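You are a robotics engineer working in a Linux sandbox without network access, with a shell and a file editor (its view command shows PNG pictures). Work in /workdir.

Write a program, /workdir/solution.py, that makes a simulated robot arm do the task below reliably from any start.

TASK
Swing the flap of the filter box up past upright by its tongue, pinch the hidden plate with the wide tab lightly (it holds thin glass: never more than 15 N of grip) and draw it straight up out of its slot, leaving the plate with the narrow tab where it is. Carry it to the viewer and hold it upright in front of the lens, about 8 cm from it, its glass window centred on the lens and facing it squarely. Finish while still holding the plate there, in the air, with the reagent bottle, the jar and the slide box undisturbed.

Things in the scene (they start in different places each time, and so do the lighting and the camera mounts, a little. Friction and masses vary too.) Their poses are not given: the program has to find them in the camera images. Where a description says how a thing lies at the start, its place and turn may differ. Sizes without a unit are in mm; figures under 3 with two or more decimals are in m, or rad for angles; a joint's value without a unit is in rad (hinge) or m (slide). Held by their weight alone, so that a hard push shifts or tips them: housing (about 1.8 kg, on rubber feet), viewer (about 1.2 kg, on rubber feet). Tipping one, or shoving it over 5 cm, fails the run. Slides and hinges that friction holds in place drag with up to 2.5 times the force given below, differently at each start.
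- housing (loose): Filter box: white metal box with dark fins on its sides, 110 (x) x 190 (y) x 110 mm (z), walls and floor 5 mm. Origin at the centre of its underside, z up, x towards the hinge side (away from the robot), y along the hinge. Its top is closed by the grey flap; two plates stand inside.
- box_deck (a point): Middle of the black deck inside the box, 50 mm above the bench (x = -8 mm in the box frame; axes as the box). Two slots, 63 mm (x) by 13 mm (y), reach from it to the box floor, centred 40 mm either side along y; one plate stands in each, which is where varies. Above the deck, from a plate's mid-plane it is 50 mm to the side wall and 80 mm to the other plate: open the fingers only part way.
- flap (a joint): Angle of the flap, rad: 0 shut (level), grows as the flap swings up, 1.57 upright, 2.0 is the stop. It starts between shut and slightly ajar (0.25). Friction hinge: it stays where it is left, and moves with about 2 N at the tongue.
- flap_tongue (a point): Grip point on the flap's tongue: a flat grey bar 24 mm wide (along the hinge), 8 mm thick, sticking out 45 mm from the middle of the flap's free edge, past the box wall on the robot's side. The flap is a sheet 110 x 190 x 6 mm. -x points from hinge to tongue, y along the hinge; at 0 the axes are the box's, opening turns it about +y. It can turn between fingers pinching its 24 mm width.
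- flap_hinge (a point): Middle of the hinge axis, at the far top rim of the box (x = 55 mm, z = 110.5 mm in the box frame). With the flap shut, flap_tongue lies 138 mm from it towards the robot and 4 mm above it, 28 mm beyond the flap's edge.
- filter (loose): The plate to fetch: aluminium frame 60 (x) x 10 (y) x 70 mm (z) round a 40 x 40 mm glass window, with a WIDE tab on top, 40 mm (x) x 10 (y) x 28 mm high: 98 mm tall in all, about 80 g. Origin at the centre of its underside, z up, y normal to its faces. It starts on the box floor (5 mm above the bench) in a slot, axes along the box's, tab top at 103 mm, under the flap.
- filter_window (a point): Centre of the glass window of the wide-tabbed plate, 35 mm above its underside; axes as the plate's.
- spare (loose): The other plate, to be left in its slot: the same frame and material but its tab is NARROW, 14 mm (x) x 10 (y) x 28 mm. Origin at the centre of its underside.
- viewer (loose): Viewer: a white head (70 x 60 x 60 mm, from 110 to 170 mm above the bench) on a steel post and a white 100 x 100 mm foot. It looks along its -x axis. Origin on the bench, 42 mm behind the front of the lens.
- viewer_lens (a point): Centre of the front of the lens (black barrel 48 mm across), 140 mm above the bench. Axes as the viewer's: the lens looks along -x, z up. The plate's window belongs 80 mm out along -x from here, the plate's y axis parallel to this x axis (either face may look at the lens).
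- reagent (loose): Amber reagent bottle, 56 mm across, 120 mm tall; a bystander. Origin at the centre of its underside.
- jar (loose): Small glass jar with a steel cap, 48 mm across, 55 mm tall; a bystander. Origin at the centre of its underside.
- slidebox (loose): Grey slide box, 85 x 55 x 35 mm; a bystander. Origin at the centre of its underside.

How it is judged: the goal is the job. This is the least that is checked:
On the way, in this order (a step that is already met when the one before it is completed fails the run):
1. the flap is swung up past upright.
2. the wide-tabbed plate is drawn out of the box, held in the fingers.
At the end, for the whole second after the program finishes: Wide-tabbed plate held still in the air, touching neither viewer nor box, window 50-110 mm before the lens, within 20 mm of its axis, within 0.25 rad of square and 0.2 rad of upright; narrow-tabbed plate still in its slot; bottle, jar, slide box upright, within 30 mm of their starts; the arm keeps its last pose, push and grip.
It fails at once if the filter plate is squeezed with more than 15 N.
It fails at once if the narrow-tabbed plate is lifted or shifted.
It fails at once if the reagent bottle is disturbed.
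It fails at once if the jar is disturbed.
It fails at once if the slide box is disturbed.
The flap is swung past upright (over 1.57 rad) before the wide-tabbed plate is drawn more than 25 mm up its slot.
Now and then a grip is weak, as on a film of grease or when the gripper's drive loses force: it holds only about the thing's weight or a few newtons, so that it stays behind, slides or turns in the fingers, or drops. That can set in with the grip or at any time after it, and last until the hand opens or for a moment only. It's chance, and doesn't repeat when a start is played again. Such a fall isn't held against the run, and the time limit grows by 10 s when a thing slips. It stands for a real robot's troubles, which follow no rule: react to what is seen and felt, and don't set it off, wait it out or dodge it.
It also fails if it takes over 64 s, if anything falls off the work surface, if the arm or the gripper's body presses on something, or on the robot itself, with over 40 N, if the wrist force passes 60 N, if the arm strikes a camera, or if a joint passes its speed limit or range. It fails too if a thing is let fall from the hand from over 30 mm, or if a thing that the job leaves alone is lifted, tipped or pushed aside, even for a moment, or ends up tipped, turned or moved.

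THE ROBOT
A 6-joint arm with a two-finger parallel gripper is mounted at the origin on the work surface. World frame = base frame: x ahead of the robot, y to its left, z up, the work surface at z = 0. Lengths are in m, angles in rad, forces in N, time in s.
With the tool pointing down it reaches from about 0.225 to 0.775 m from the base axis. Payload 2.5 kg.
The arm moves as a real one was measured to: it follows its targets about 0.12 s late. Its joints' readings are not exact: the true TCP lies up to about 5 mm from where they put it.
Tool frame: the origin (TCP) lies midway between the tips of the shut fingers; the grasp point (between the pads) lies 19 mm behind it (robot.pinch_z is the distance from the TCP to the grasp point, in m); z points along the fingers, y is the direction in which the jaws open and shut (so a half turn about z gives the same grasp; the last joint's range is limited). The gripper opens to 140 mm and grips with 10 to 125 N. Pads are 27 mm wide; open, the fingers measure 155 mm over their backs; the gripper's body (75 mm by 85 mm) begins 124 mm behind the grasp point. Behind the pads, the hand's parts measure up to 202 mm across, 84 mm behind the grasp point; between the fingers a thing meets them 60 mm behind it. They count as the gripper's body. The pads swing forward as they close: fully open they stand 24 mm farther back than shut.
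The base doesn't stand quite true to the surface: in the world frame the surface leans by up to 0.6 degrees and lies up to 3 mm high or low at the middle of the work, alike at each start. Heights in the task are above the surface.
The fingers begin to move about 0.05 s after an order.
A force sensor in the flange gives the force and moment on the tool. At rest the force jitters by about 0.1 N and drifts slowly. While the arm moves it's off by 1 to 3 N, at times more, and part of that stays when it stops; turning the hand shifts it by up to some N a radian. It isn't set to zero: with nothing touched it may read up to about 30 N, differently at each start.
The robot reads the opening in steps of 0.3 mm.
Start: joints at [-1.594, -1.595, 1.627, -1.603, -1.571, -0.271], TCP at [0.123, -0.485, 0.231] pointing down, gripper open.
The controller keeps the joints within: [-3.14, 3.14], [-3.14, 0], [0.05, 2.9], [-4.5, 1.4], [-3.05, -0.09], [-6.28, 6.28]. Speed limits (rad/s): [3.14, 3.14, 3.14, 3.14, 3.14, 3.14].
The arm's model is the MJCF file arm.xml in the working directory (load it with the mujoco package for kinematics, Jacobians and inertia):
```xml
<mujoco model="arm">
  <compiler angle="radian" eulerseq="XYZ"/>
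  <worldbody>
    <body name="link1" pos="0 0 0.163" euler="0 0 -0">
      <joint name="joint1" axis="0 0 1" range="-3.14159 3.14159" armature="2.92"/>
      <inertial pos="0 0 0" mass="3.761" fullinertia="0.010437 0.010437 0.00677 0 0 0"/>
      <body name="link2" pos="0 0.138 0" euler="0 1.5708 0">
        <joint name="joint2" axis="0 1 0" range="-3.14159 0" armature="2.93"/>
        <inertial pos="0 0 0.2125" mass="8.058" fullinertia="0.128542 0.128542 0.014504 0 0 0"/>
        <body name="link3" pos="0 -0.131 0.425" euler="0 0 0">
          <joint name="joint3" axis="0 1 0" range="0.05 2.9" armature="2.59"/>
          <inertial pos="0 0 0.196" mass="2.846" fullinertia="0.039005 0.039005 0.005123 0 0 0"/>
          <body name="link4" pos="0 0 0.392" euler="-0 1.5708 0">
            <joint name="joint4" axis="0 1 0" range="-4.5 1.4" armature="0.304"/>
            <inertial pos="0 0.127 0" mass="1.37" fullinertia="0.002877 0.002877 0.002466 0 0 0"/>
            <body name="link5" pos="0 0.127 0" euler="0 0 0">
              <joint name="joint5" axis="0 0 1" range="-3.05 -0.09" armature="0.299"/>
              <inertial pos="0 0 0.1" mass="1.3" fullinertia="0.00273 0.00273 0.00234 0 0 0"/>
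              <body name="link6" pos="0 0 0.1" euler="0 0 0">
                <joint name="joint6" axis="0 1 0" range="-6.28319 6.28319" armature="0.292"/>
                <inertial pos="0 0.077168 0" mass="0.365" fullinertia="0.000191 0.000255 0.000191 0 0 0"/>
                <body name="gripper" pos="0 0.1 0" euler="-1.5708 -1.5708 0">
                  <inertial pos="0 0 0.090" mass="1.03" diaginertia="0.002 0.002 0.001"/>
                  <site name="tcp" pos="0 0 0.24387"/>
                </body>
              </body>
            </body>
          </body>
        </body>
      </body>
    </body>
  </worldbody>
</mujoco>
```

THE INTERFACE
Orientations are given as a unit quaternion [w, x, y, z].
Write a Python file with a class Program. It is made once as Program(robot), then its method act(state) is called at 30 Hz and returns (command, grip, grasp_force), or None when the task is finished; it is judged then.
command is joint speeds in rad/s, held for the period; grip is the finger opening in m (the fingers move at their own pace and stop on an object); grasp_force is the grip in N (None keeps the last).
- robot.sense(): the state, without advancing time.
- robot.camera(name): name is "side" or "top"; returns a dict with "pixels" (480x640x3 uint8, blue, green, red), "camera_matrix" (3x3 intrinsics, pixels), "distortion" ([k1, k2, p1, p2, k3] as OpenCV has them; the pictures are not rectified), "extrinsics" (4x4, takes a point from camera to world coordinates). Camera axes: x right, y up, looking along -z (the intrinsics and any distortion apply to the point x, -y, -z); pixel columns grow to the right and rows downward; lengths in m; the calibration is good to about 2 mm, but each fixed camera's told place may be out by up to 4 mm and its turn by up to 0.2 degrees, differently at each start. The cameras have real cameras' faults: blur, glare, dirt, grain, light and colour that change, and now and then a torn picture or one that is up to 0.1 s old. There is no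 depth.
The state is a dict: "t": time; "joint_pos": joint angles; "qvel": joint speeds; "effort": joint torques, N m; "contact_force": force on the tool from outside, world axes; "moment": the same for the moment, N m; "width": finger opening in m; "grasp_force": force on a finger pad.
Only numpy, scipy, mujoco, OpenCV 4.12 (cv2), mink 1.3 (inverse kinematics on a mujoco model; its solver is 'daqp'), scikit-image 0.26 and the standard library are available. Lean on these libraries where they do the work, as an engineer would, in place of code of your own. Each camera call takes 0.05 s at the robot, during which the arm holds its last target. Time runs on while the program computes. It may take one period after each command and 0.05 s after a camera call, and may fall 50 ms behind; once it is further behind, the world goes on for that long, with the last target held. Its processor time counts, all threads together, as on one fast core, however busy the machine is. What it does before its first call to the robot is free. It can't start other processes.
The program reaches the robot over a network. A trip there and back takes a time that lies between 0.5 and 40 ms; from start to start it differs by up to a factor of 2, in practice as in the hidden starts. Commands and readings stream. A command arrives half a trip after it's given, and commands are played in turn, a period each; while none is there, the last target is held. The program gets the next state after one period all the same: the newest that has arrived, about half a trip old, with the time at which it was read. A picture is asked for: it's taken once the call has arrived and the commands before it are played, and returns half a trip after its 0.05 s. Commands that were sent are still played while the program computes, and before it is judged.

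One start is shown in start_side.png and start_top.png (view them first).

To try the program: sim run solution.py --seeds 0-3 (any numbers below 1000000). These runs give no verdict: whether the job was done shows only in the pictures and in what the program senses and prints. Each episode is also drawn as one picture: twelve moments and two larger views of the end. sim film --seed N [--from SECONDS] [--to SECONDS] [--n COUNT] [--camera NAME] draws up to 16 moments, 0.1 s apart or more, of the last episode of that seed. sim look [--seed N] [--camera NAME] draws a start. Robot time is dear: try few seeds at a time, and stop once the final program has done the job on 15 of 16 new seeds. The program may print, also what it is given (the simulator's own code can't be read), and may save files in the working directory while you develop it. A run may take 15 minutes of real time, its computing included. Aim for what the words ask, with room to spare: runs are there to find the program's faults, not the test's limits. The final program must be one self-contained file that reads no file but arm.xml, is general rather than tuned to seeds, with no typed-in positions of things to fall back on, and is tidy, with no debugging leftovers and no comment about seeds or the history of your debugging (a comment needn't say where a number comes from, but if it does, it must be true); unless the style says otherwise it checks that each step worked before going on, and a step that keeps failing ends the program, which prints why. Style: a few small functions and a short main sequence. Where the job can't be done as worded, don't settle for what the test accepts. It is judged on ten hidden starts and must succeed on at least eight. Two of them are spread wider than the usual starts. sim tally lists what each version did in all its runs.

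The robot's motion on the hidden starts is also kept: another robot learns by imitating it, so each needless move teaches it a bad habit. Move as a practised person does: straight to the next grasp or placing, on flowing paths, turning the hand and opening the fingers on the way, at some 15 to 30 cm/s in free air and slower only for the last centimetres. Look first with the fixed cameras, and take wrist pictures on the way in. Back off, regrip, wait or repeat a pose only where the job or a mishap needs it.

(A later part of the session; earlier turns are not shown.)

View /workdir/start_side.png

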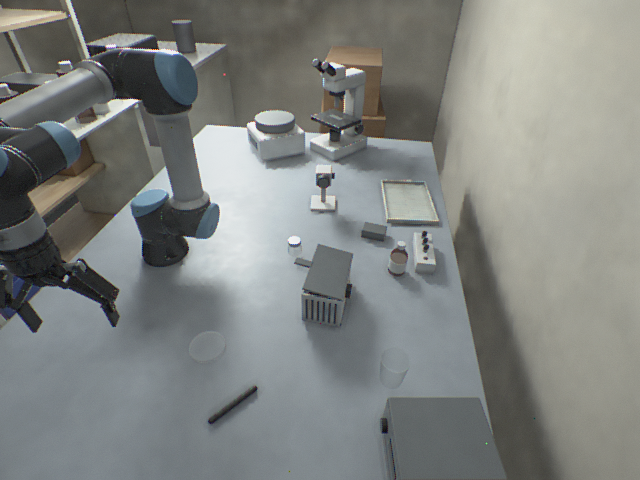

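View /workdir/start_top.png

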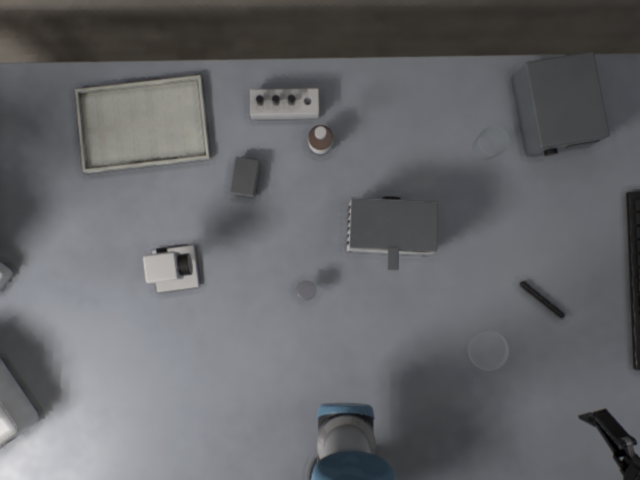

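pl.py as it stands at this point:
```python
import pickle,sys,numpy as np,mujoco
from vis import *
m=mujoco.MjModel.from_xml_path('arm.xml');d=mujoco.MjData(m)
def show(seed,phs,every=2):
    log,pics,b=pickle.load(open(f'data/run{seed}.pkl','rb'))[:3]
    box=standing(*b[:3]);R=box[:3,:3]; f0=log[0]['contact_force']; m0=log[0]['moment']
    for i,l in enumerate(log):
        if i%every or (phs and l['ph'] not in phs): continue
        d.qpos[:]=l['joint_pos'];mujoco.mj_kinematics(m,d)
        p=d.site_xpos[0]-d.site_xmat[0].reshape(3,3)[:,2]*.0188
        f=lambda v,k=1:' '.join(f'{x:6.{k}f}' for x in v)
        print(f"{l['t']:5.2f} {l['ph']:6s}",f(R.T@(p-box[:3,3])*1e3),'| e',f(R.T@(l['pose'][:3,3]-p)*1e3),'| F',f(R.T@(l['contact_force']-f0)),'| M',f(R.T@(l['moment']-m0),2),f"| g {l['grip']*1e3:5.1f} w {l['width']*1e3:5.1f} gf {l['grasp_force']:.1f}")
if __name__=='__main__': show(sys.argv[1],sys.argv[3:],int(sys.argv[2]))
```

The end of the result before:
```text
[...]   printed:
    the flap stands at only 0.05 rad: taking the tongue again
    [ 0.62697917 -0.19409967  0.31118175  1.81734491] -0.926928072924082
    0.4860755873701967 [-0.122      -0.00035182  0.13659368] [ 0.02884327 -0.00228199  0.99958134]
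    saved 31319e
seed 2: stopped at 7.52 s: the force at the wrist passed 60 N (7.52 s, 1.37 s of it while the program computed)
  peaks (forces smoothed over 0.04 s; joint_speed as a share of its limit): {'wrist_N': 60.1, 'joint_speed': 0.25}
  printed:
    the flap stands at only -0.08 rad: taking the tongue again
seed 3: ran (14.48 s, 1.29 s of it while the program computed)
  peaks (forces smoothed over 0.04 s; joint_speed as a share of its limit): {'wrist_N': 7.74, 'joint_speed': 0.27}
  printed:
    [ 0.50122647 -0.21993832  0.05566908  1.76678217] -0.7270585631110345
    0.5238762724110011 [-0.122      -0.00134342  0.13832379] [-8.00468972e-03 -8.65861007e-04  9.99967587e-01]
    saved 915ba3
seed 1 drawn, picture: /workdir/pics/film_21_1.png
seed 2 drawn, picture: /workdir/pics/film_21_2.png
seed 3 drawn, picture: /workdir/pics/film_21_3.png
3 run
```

```bash
cd /workdir; python pl.py 1 1 pinch swing | head -75;  echo; python pl.py 3 2 pinch swing; sim film --seed 2 --from 3.4 --to 7.5 --n 12 --camera side
```

View /workdir/pics/film_21_2.png

```text
 4.33 pinch   -84.2    0.1  145.4 | e    0.1   -0.1   -6.2 | F    3.5    9.0    0.1 | M  -0.02   0.08  -0.04 | g  50.8 w  51.8 gf 0.0
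 4.37 pinch   -84.2    0.1  143.4 | e    0.1   -0.1   -4.2 | F    3.9    8.8    0.2 | M  -0.02   0.07  -0.05 | g  49.6 w  51.8 gf 0.0
 4.40 pinch   -84.2    0.1  141.8 | e    0.1   -0.1   -2.6 | F    3.7    9.0   -0.1 | M  -0.01   0.06  -0.05 | g  48.4 w  51.8 gf 0.0
 4.43 pinch   -84.2    0.1  140.7 | e    0.1   -0.1   -1.5 | F    3.8    8.5   -0.4 | M  -0.02   0.07  -0.06 | g  47.2 w  50.9 gf 0.0
 4.47 pinch   -84.2    0.1  140.0 | e    0.1   -0.1   -0.8 | F    3.8    8.7   -0.6 | M  -0.02   0.08  -0.08 | g  46.0 w  49.9 gf 0.0
 4.50 pinch   -84.2    0.1  139.6 | e    0.1   -0.1   -0.4 | F    4.2    8.4    0.3 | M  -0.01   0.06  -0.08 | g  44.8 w  48.6 gf 0.0
 4.53 pinch   -84.2    0.0  139.4 | e    0.0   -0.0   -0.2 | F    3.9    8.6   -0.3 | M  -0.01   0.07  -0.07 | g  43.6 w  47.3 gf 0.0
 4.57 pinch   -84.2    0.0  139.3 | e    0.0   -0.0   -0.1 | F    4.1    8.7   -0.2 | M  -0.02   0.08  -0.06 | g  42.4 w  46.3 gf 0.0
 4.60 pinch   -84.1    0.0  139.3 | e    0.0   -0.0   -0.1 | F    4.2    8.4   -0.2 | M   0.00   0.06  -0.07 | g  41.2 w  45.0 gf 0.0
 4.63 pinch   -84.1    0.0  139.2 | e    0.0   -0.0   -0.0 | F    4.2    8.7   -0.1 | M  -0.02   0.07  -0.06 | g  40.0 w  43.7 gf 0.0
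 4.67 pinch   -84.1    0.0  139.2 | e    0.0   -0.0   -0.0 | F    3.7    8.4    0.0 | M  -0.02   0.08  -0.06 | g  38.8 w  42.8 gf 0.0
 4.70 pinch   -84.1    0.0  139.2 | e    0.0   -0.0   -0.0 | F    3.5    8.5   -0.0 | M  -0.02   0.07  -0.06 | g  37.6 w  41.5 gf 0.0
 4.73 pinch   -84.1   -0.0  139.2 | e    0.0    0.0   -0.0 | F    3.8    8.4   -0.1 | M  -0.03   0.06  -0.05 | g  36.4 w  40.2 gf 0.0
 4.77 pinch   -84.1   -0.0  139.2 | e    0.0    0.0   -0.0 | F    4.0    9.1   -0.1 | M  -0.02   0.07  -0.08 | g  35.2 w  38.9 gf 0.0
 4.80 pinch   -84.1   -0.0  139.2 | e    0.0    0.0    0.0 | F    4.1    8.8    0.1 | M  -0.01   0.07  -0.06 | g  34.0 w  37.9 gf 0.0
 4.83 pinch   -84.1    0.0  139.2 | e    0.0   -0.0    0.0 | F    3.8    8.6    0.1 | M  -0.02   0.07  -0.05 | g  32.8 w  36.6 gf 0.0
 4.87 pinch   -84.1   -0.0  139.2 | e    0.0    0.0   -0.0 | F    4.1    8.4   -0.1 | M  -0.03   0.06  -0.05 | g  31.6 w  35.3 gf 0.0
 4.90 pinch   -84.1    0.0  139.2 | e    0.0   -0.0    0.0 | F    3.7    8.6    0.3 | M  -0.01   0.05  -0.07 | g  30.4 w  34.3 gf 0.0
 4.93 pinch   -84.1    0.0  139.2 | e    0.0   -0.0   -0.0 | F    3.8    8.7    0.1 | M  -0.01   0.07  -0.07 | g  29.2 w  33.0 gf 0.0
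 4.97 pinch   -84.1   -0.1  139.2 | e    0.0   -1.0   -0.0 | F    3.7    6.1    0.1 | M  -0.72   0.05  -0.05 | g  31.8 w  31.8 gf 1.1
 5.00 pinch   -84.1   -0.3  139.3 | e    0.0   -2.5   -0.1 | F    3.5    4.3   -1.0 | M  -1.18  -0.05  -0.05 | g  31.8 w  30.8 gf 1.8
 5.03 pinch   -84.2   -0.5  139.3 | e    0.0   -3.3   -0.1 | F    3.5    6.0   -0.4 | M  -0.86   0.07  -0.05 | g  31.8 w  29.5 gf 1.4
 5.07 pinch   -84.2   -0.5  139.3 | e    0.1   -3.3   -0.1 | F    4.1    9.1    0.5 | M   0.08  -0.00  -0.06 | g  29.7 w  31.4 gf 0.0
 5.10 pinch   -84.2   -0.9  139.2 | e    0.0   -3.0   -0.0 | F    4.3    9.8    0.0 | M   0.07   0.05  -0.05 | g  26.0 w  31.8 gf 0.0
 5.13 pinch   -84.1   -1.7  139.2 | e    0.0   -2.2   -0.0 | F    4.8    9.0    0.8 | M  -0.03   0.05  -0.05 | g  24.0 w  31.8 gf 0.0
 5.17 pinch   -84.1   -2.5  139.2 | e    0.0   -1.4   -0.0 | F    4.1    9.1    0.7 | M  -0.07   0.04  -0.05 | g  21.5 w  30.1 gf 0.0
 5.20 pinch   -84.1   -3.1  139.2 | e    0.0   -0.8   -0.0 | F    4.3    9.2    0.6 | M  -0.06   0.04  -0.05 | g  19.0 w  26.9 gf 0.0
 5.23 pinch   -84.1   -3.4  139.2 | e    0.0   -0.4    0.0 | F    4.6    9.9    0.7 | M  -0.05   0.06  -0.04 | g  16.5 w  24.3 gf 0.0
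 5.27 pinch   -84.2   -3.6  139.2 | e    0.0   -0.3    0.0 | F    3.8   11.5    1.8 | M   0.50   0.22   0.02 | g  14.0 w  23.7 gf 13.4
 5.30 swing   -84.1   -3.6  139.2 | e    0.1   -0.2    0.2 | F    3.7   11.5    1.9 | M   0.61   0.27   0.02 | g   0.0 w  23.7 gf 13.5
 5.33 swing   -84.1   -3.6  139.2 | e    0.2   -0.1    0.8 | F    3.6   12.2    1.8 | M   0.67   0.28   0.02 | g   0.0 w  23.7 gf 13.5
 5.37 swing   -84.1   -3.6  139.2 | e    0.4   -0.1    1.9 | F    3.8   12.0    2.2 | M   0.70   0.28   0.02 | g   0.0 w  23.7 gf 13.4
 5.40 swing   -84.1   -3.6  139.2 | e    0.7   -0.0    3.2 | F    3.8   11.3    0.7 | M   0.55   0.18   0.01 | g   0.0 w  23.7 gf 13.3
 5.43 swing   -84.1   -3.5  139.3 | e    1.1   -0.1    4.9 | F    4.5   10.4   -2.3 | M   0.27   0.01   0.01 | g   0.0 w  23.7 gf 13.1
 5.47 swing   -84.0   -3.5  139.6 | e    1.6   -0.2    6.8 | F    4.5   10.3   -2.7 | M   0.14  -0.09  -0.01 | g   0.0 w  23.7 gf 13.0
 5.50 swing   -83.9   -3.4  140.2 | e    2.1   -0.2    8.6 | F    4.9    9.3   -3.7 | M   0.01  -0.12  -0.00 | g   0.0 w  23.7 gf 13.0
 5.53 swing   -83.7   -3.4  141.2 | e    2.7   -0.2   10.4 | F    5.9    9.2   -4.1 | M  -0.09  -0.15  -0.01 | g   0.0 w  23.7 gf 12.9
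 5.57 swing   -83.4   -3.4  142.5 | e    3.4   -0.2   12.1 | F    6.3    9.1   -4.1 | M  -0.10  -0.13  -0.01 | g   0.0 w  23.7 gf 12.9
 5.60 swing   -83.0   -3.4  144.2 | e    4.1   -0.3   13.7 | F    4.3    9.9   -5.1 | M  -0.06  -0.09  -0.01 | g   0.0 w  23.7 gf 12.9
 5.63 swing   -82.4   -3.3  146.2 | e    4.9   -0.3   15.2 | F    5.0    9.3   -4.6 | M  -0.01  -0.03  -0.02 | g   0.0 w  23.7 gf 12.9
 5.67 swing   -81.8   -3.3  148.5 | e    5.8   -0.3   16.6 | F    4.2    8.8   -4.9 | M   0.06   0.06  -0.02 | g   0.0 w  23.7 gf 12.9
 5.70 swing   -81.0   -3.3  151.2 | e    6.7   -0.3   17.9 | F    3.6    9.2   -5.0 | M   0.16   0.16  -0.03 | g   0.0 w  23.7 gf 12.9
 5.73 swing   -80.0   -3.3  154.1 | e    7.6   -0.3   19.0 | F    3.8   10.8   -4.0 | M   0.26   0.25  -0.03 | g   0.0 w  23.7 gf 12.9
 5.77 swing   -78.9   -3.3  157.3 | e    8.7   -0.3   20.1 | F    3.4   10.3   -4.6 | M   0.38   0.32  -0.03 | g   0.0 w  23.7 gf 12.9
 5.80 swing   -77.6   -3.2  160.7 | e    9.8   -0.3   21.0 | F    3.6   10.2   -4.9 | M   0.46   0.38  -0.04 | g   0.0 w  23.7 gf 12.9
 5.83 swing   -76.1   -3.2  164.4 | e   11.0   -0.2   21.7 | F    3.5   11.0   -4.3 | M   0.57   0.43  -0.05 | g   0.0 w  23.7 gf 12.9
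 5.87 swing   -74.4   -3.2  168.2 | e   12.2   -0.2   22.3 | F    3.2   11.1   -4.5 | M   0.66   0.49  -0.07 | g   0.0 w  23.7 gf 12.9
 5.90 swing   -72.5   -3.1  172.2 | e   13.4   -0.2   22.8 | F    2.3   12.5   -4.4 | M   0.74   0.53  -0.05 | g   0.0 w  23.7 gf 12.9
 5.93 swing   -70.4   -3.1  176.4 | e   14.7   -0.2   23.1 | F    2.7   11.8   -4.5 | M   0.83   0.57  -0.08 | g   0.0 w  23.7 gf 12.9
 5.97 swing   -68.0   -3.0  180.6 | e   16.1   -0.1   23.3 | F    1.1   12.2   -4.4 | M   0.88   0.63  -0.09 | g   0.0 w  23.7 gf 12.9
 6.00 swing   -65.3   -3.0  185.0 | e   17.4   -0.1   23.3 | F    0.8   11.3   -3.6 | M   0.96   0.68  -0.09 | g   0.0 w  23.7 gf 12.9
 6.03 swing   -62.5   -2.9  189.3 | e   18.7   -0.1   23.2 | F    2.2   11.3   -2.7 | M   0.99   0.67  -0.11 | g   0.0 w  23.7 gf 12.9
 6.07 swing   -59.3   -2.8  193.7 | e   20.0   -0.0   22.9 | F    3.0   11.7   -3.1 | M   1.03   0.70  -0.12 | g   0.0 w  23.7 gf 12.9
 6.10 swing   -55.9   -2.8  198.2 | e   21.2   -0.0   22.4 | F    1.8   13.3   -4.3 | M   1.06   0.77  -0.15 | g   0.0 w  23.7 gf 12.9
 6.13 swing   -52.2   -2.7  202.6 | e   22.5    0.0   21.8 | F    2.5   13.2   -4.3 | M   1.09   0.77  -0.15 | g   0.0 w  23.7 gf 12.9
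 6.17 swing   -48.3   -2.6  206.9 | e   23.6    0.0   21.1 | F    1.6   12.0   -3.5 | M   1.10   0.84  -0.16 | g   0.0 w  23.7 gf 12.9
 6.20 swing   -44.2   -2.6  211.1 | e   24.7    0.1   20.2 | F    1.0   14.3   -2.9 | M   1.13   0.92  -0.16 | g   0.0 w  23.7 gf 12.9
 6.23 swing   -39.8   -2.5  215.2 | e   25.8    0.1   19.3 | F    1.5   14.1   -3.3 | M   1.14   0.97  -0.17 | g   0.0 w  23.7 gf 13.0
 6.27 swing   -35.2   -2.4  219.2 | e   26.7    0.1   18.2 | F    0.7   13.4   -2.7 | M   1.14   1.06  -0.20 | g   0.0 w  23.7 gf 13.0
 6.30 swing   -30.4   -2.3  223.0 | e   27.5    0.1   17.1 | F    1.3   13.1   -3.6 | M   1.18   1.13  -0.19 | g   0.0 w  23.7 gf 13.0
 6.33 swing   -25.4   -2.2  226.6 | e   28.2    0.2   15.9 | F    0.3   13.4   -3.5 | M   1.17   1.20  -0.22 | g   0.0 w  23.7 gf 13.1
 6.37 swing   -20.3   -2.2  230.1 | e   28.8    0.2   14.6 | F    0.3   13.1   -3.5 | M   1.17   1.28  -0.23 | g   0.0 w  23.7 gf 13.1
 6.40 swing   -14.9   -2.1  233.3 | e   29.3    0.2   13.2 | F    0.5   14.5   -1.3 | M   1.19   1.33  -0.23 | g   0.0 w  23.7 gf 13.2
 6.43 swing    -9.5   -2.0  236.2 | e   29.6    0.2   11.9 | F    1.5   14.2   -1.7 | M   1.19   1.41  -0.23 | g   0.0 w  23.7 gf 13.2
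 6.47 swing    -3.9   -1.9  238.9 | e   29.7    0.2   10.5 | F    0.4   12.9   -2.5 | M   1.17   1.44  -0.25 | g   0.0 w  23.7 gf 13.3
 6.50 swing     1.7   -1.8  241.4 | e   29.8    0.3    9.1 | F    0.1   12.4   -1.5 | M   1.14   1.48  -0.24 | g   0.0 w  23.7 gf 13.4
 6.53 swing     7.4   -1.7  243.6 | e   29.7    0.3    7.7 | F    0.3   13.7   -1.1 | M   1.15   1.51  -0.24 | g   0.0 w  23.7 gf 13.4
 6.57 swing    13.1   -1.6  245.5 | e   29.4    0.3    6.4 | F   -0.1   13.9   -0.5 | M   1.13   1.54  -0.24 | g   0.0 w  23.7 gf 13.5
 6.60 swing    18.8   -1.5  247.2 | e   29.0    0.3    5.1 | F    0.1   13.2   -0.8 | M   1.09   1.53  -0.23 | g   0.0 w  23.7 gf 13.6
 6.63 swing    24.5   -1.4  248.6 | e   28.5    0.3    3.8 | F    0.6   12.8    0.5 | M   1.06   1.53  -0.22 | g   0.0 w  23.7 gf 13.6
 6.67 swing    30.1   -1.4  249.8 | e   27.8    0.3    2.7 | F   -0.9   12.7    1.7 | M   1.02   1.56  -0.20 | g   0.0 w  23.7 gf 13.7
 6.70 swing    35.7   -1.3  250.7 | e   27.0    0.3    1.5 | F   -2.1   11.6    1.6 | M   0.98   1.53  -0.19 | g   0.0 w  23.7 gf 13.8
 6.73 swing    41.1   -1.2  251.4 | e   26.1    0.3    0.6 | F   -0.7   11.6    1.9 | M   0.92   1.53  -0.20 | g   0.0 w  23.7 gf 13.8
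 6.77 swing    46.4   -1.1  251.9 | e   25.0    0.3   -0.3 | F   -0.0   12.1    2.3 | M   0.87   1.49  -0.18 | g   0.0 w  23.7 gf 13.9
 6.80 swing    51.5   -1.0  252.1 | e   23.9    0.3   -1.1 | F    0.5   13.0    0.5 | M   0.81   1.47  -0.17 | g   0.0 w  23.7 gf 13.9

 3.67 pinch   -84.6    0.1  142.0 | e    0.1   -0.1   -5.0 | F   -3.4   -0.4   -1.6 | M   0.01   0.04  -0.05 | g  50.8 w  51.8 gf 0.0
 3.74 pinch   -84.7    0.1  138.9 | e    0.1   -0.1   -1.9 | F   -2.2    0.8   -0.4 | M   0.02   0.01  -0.04 | g  48.4 w  51.8 gf 0.0
 3.81 pinch   -84.6    0.1  137.6 | e    0.1   -0.1   -0.6 | F   -2.3    0.6   -0.6 | M   0.04   0.02  -0.04 | g  46.0 w  49.9 gf 0.0
 3.88 pinch   -84.6    0.0  137.2 | e    0.0   -0.0   -0.2 | F   -2.8    0.2   -0.7 | M   0.01   0.02  -0.04 | g  43.6 w  47.3 gf 0.0
 3.94 pinch   -84.6    0.0  137.1 | e    0.0   -0.0   -0.1 | F   -3.0    0.6   -0.5 | M   0.03   0.02  -0.05 | g  41.2 w  45.0 gf 0.0
 4.01 pinch   -84.6    0.0  137.0 | e    0.0   -0.0   -0.0 | F   -2.6    0.3   -0.3 | M   0.02   0.01  -0.05 | g  38.8 w  42.8 gf 0.0
 4.08 pinch   -84.6   -0.0  137.0 | e    0.0    0.0   -0.0 | F   -3.0    0.6   -0.4 | M   0.04   0.02  -0.03 | g  36.4 w  40.2 gf 0.0
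 4.14 pinch   -84.6    0.0  137.0 | e    0.0   -0.0    0.0 | F   -2.6    0.5   -0.3 | M   0.02   0.03  -0.05 | g  34.0 w  37.9 gf 0.0
 4.21 pinch   -84.6   -0.0  137.0 | e    0.0    0.0    0.0 | F   -2.9    0.4   -0.5 | M   0.03   0.01  -0.05 | g  31.6 w  35.3 gf 0.0
 4.28 pinch   -84.6   -0.0  137.0 | e    0.0    0.0    0.0 | F   -2.4    0.4   -0.3 | M   0.03   0.02  -0.03 | g  29.2 w  33.0 gf 0.0
 4.34 pinch   -84.6    0.0  137.0 | e   -0.0   -0.0    0.0 | F   -2.9    0.9    0.1 | M   0.21   0.05  -0.04 | g  26.8 w  30.8 gf 0.4
 4.41 pinch   -84.6    0.6  136.8 | e    0.1    1.4    0.2 | F   -3.4    6.3   -0.0 | M   1.89   0.20  -0.04 | g  29.5 w  28.2 gf 2.8
 4.47 pinch   -84.6    0.6  136.8 | e    0.0    2.1    0.2 | F   -3.3   -0.7    0.2 | M  -0.14   0.08  -0.05 | g  28.1 w  29.2 gf 0.0
 4.54 pinch   -84.6    1.2  137.0 | e    0.0    1.5    0.0 | F   -3.3    0.2   -0.4 | M   0.02   0.04  -0.05 | g  24.0 w  29.5 gf 0.0
 4.61 pinch   -84.6    2.2  137.0 | e    0.0    0.6    0.0 | F   -2.6   -0.0   -0.1 | M   0.05   0.02  -0.05 | g  19.0 w  25.9 gf 0.0
 4.67 pinch   -84.6    2.7  137.0 | e    0.0    0.1    0.0 | F   -3.4    0.4   -0.1 | M   0.11   0.06   0.03 | g  14.0 w  23.3 gf 13.3
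 4.74 swing   -84.6    2.7  137.0 | e    0.2    0.0    0.8 | F   -2.8   -0.1   -0.9 | M  -0.05   0.01   0.03 | g   0.0 w  23.3 gf 13.2
 4.81 swing   -84.6    2.7  137.0 | e    0.7   -0.0    3.2 | F   -2.3   -0.5   -2.1 | M  -0.22  -0.12   0.03 | g   0.0 w  23.3 gf 13.1
 4.88 swing   -84.5    2.8  137.5 | e    1.5   -0.1    6.5 | F   -2.3   -0.2   -3.3 | M  -0.27  -0.08   0.03 | g   0.0 w  23.3 gf 13.1
 4.94 swing   -84.2    2.8  139.1 | e    2.5   -0.2   10.0 | F   -2.6   -1.2   -5.1 | M  -0.36   0.02   0.02 | g   0.0 w  23.3 gf 13.0
 5.01 swing   -83.6    2.8  142.1 | e    3.8   -0.3   13.3 | F   -2.7   -0.9   -4.8 | M  -0.20   0.28   0.04 | g   0.0 w  23.3 gf 13.0
 5.08 swing   -82.6    2.8  146.3 | e    5.4   -0.3   16.2 | F   -2.3   -0.9   -4.2 | M   0.03   0.63   0.03 | g   0.0 w  23.3 gf 13.0
 5.14 swing   -81.1    2.8  151.8 | e    7.3   -0.2   18.7 | F   -5.1    0.9   -3.8 | M   0.30   1.04   0.02 | g   0.0 w  23.3 gf 13.0
 5.21 swing   -79.0    2.8  158.3 | e    9.5   -0.2   20.7 | F   -7.2    1.3   -3.9 | M   0.52   1.38   0.02 | g   0.0 w  23.3 gf 13.1
 5.28 swing   -76.0    2.9  165.7 | e   11.8   -0.1   22.1 | F   -7.4    2.3   -3.5 | M   0.74   1.72   0.01 | g   0.0 w  23.3 gf 13.1
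 5.34 swing   -72.3    2.9  173.8 | e   14.2   -0.1   23.0 | F   -8.1    2.6   -2.7 | M   0.88   1.82  -0.01 | g   0.0 w  23.3 gf 13.2
 5.41 swing   -67.5    3.0  182.4 | e   16.8    0.0   23.3 | F   -7.7    2.6   -1.8 | M   0.96   1.84  -0.04 | g   0.0 w  23.3 gf 13.2
 5.47 swing   -61.8    3.1  191.3 | e   19.3    0.1   23.0 | F   -8.0    3.4   -2.5 | M   1.03   1.83  -0.06 | g   0.0 w  23.3 gf 13.3
 5.54 swing   -55.1    3.3  200.2 | e   21.9    0.1   22.0 | F   -7.0    3.2   -2.7 | M   1.06   1.81  -0.08 | g   0.0 w  23.3 gf 13.4
 5.61 swing   -47.4    3.4  208.9 | e   24.2    0.2   20.6 | F   -7.3    2.9   -1.0 | M   1.09   1.82  -0.10 | g   0.0 w  23.3 gf 13.5
 5.67 swing   -38.7    3.5  217.2 | e   26.1    0.2   18.8 | F   -7.4    3.2    0.9 | M   1.12   1.86  -0.12 | g   0.0 w  23.3 gf 13.6
 5.74 swing   -29.2    3.7  224.9 | e   27.7    0.3   16.6 | F   -8.3    4.3    0.9 | M   1.14   1.86  -0.13 | g   0.0 w  23.3 gf 13.7
 5.81 swing   -19.0    3.9  231.8 | e   28.9    0.3   14.1 | F   -7.8    3.8    1.2 | M   1.13   1.82  -0.13 | g   0.0 w  23.3 gf 13.9
 5.88 swing    -8.2    4.0  237.9 | e   29.5    0.3   11.4 | F   -8.3    5.2    0.6 | M   1.16   1.82  -0.14 | g   0.0 w  23.3 gf 14.0
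 5.94 swing     3.0    4.2  243.0 | e   29.6    0.3    8.6 | F   -7.0    4.5    2.5 | M   1.14   1.82  -0.15 | g   0.0 w  23.3 gf 14.2
 6.01 swing    14.4    4.4  247.1 | e   29.1    0.4    6.0 | F   -8.6    4.1    3.1 | M   1.13   1.78  -0.13 | g   0.0 w  23.3 gf 14.4
 6.08 swing    25.7    4.6  250.2 | e   28.1    0.4    3.6 | F   -6.8    3.2    4.5 | M   1.08   1.66  -0.12 | g   0.0 w  23.3 gf 14.6
 6.14 swing    36.8    4.7  252.3 | e   26.6    0.4    1.5 | F   -6.7    2.5    5.0 | M   0.98   1.53  -0.11 | g   0.0 w  23.3 gf 14.8
 6.21 swing    47.5    4.9  253.5 | e   24.7    0.4   -0.3 | F   -6.7    1.8    5.5 | M   0.84   1.38  -0.11 | g   0.0 w  23.3 gf 14.9
 6.28 swing    57.5    5.1  254.0 | e   22.4    0.3   -1.6 | F   -5.6    3.0    4.6 | M   0.72   1.21  -0.10 | g   0.0 w  23.3 gf 15.0
 6.34 swing    66.7    5.2  253.8 | e   19.7    0.3   -2.6 | F   -5.5    2.5    4.3 | M   0.62   1.10  -0.08 | g   0.0 w  23.3 gf 15.1
 6.41 swing    75.0    5.3  253.2 | e   16.7    0.3   -3.1 | F   -3.9    2.9    5.1 | M   0.52   0.96  -0.06 | g   0.0 w  23.3 gf 15.2
 6.47 swing    82.1    5.4  252.3 | e   13.4    0.2   -3.0 | F   -4.7    1.3    5.4 | M   0.41   0.85  -0.06 | g   0.0 w  23.3 gf 15.3
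 6.54 swing    88.1    5.5  251.2 | e    9.9    0.2   -2.4 | F   -4.4    1.7    5.2 | M   0.32   0.77  -0.06 | g   0.0 w  23.3 gf 15.3
 6.61 swing    92.7    5.6  250.3 | e    6.1    0.2   -1.5 | F   -3.3    1.8    5.2 | M   0.22   0.72  -0.04 | g   0.0 w  23.3 gf 15.3
 8.83 pinch    -8.1  -34.2   93.6 | e    0.1   -0.1   -4.6 | F   -2.9    0.2   -0.6 | M   0.02   0.02  -0.05 | g  35.6 w  37.9 gf 0.0
 8.90 pinch    -8.1  -34.2   90.7 | e    0.1   -0.1   -1.7 | F   -2.6   -0.1   -1.3 | M   0.03   0.03  -0.04 | g  33.2 w  36.9 gf 0.0
 8.97 pinch    -8.1  -34.2   89.5 | e    0.1   -0.1   -0.5 | F   -2.1   -0.0   -1.1 | M   0.02   0.02  -0.05 | g  30.8 w  34.7 gf 0.0
 9.03 pinch    -8.0  -34.2   89.1 | e    0.0   -0.0   -0.1 | F   -2.2    0.4   -1.0 | M   0.02   0.01  -0.05 | g  28.4 w  32.1 gf 0.0
 9.10 pinch    -8.0  -34.2   89.0 | e    0.0   -0.0   -0.0 | F   -2.2    0.4   -0.5 | M   0.03   0.03  -0.03 | g  26.0 w  29.8 gf 0.0
 9.17 pinch    -8.0  -34.2   89.0 | e    0.0   -0.0   -0.0 | F   -2.4    0.2   -0.5 | M   0.03   0.02  -0.04 | g  23.6 w  27.5 gf 0.0
 9.23 pinch    -8.0  -34.2   89.0 | e   -0.0   -0.0   -0.0 | F   -2.4    0.1   -0.8 | M   0.02   0.01  -0.04 | g  21.2 w  24.9 gf 0.0
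 9.30 pinch    -8.0  -34.3   89.0 | e    0.0    0.0    0.0 | F   -2.5    0.4   -0.3 | M   0.02   0.02  -0.05 | g  18.8 w  22.7 gf 0.0
 9.37 pinch    -8.0  -34.3   89.0 | e    0.0    0.0   -0.0 | F   -2.7    0.3   -0.4 | M   0.03   0.01  -0.04 | g  16.4 w  20.1 gf 0.0
 9.43 pinch    -8.0  -34.2   89.0 | e    0.0   -0.0    0.0 | F   -2.5    0.4   -0.5 | M   0.02   0.02  -0.04 | g  14.0 w  17.8 gf 0.0
 9.50 pinch    -8.0  -34.2   89.0 | e   -0.0   -0.0    0.0 | F   -2.5    0.1   -0.4 | M  -0.00   0.01  -0.04 | g  11.6 w  15.6 gf 0.1
 9.57 pinch    -8.0  -34.3   89.0 | e    0.0    0.0   -0.0 | F   -2.5    0.2   -0.2 | M   0.03   0.01  -0.05 | g   9.2 w  13.0 gf 0.0
 9.63 pinch    -8.0  -34.4   89.0 | e    0.0    0.1   -0.0 | F   -2.3   -2.1   -1.6 | M  -0.95  -0.11  -0.00 | g   5.5 w  10.7 gf 3.6
 9.70 pinch    -8.0  -34.9   89.1 | e    0.0    0.6   -0.1 | F   -3.0   -4.5   -2.2 | M  -1.68  -0.04   0.07 | g   0.5 w   9.7 gf 9.6
picture: /workdir/pics/part_1_2.png
```

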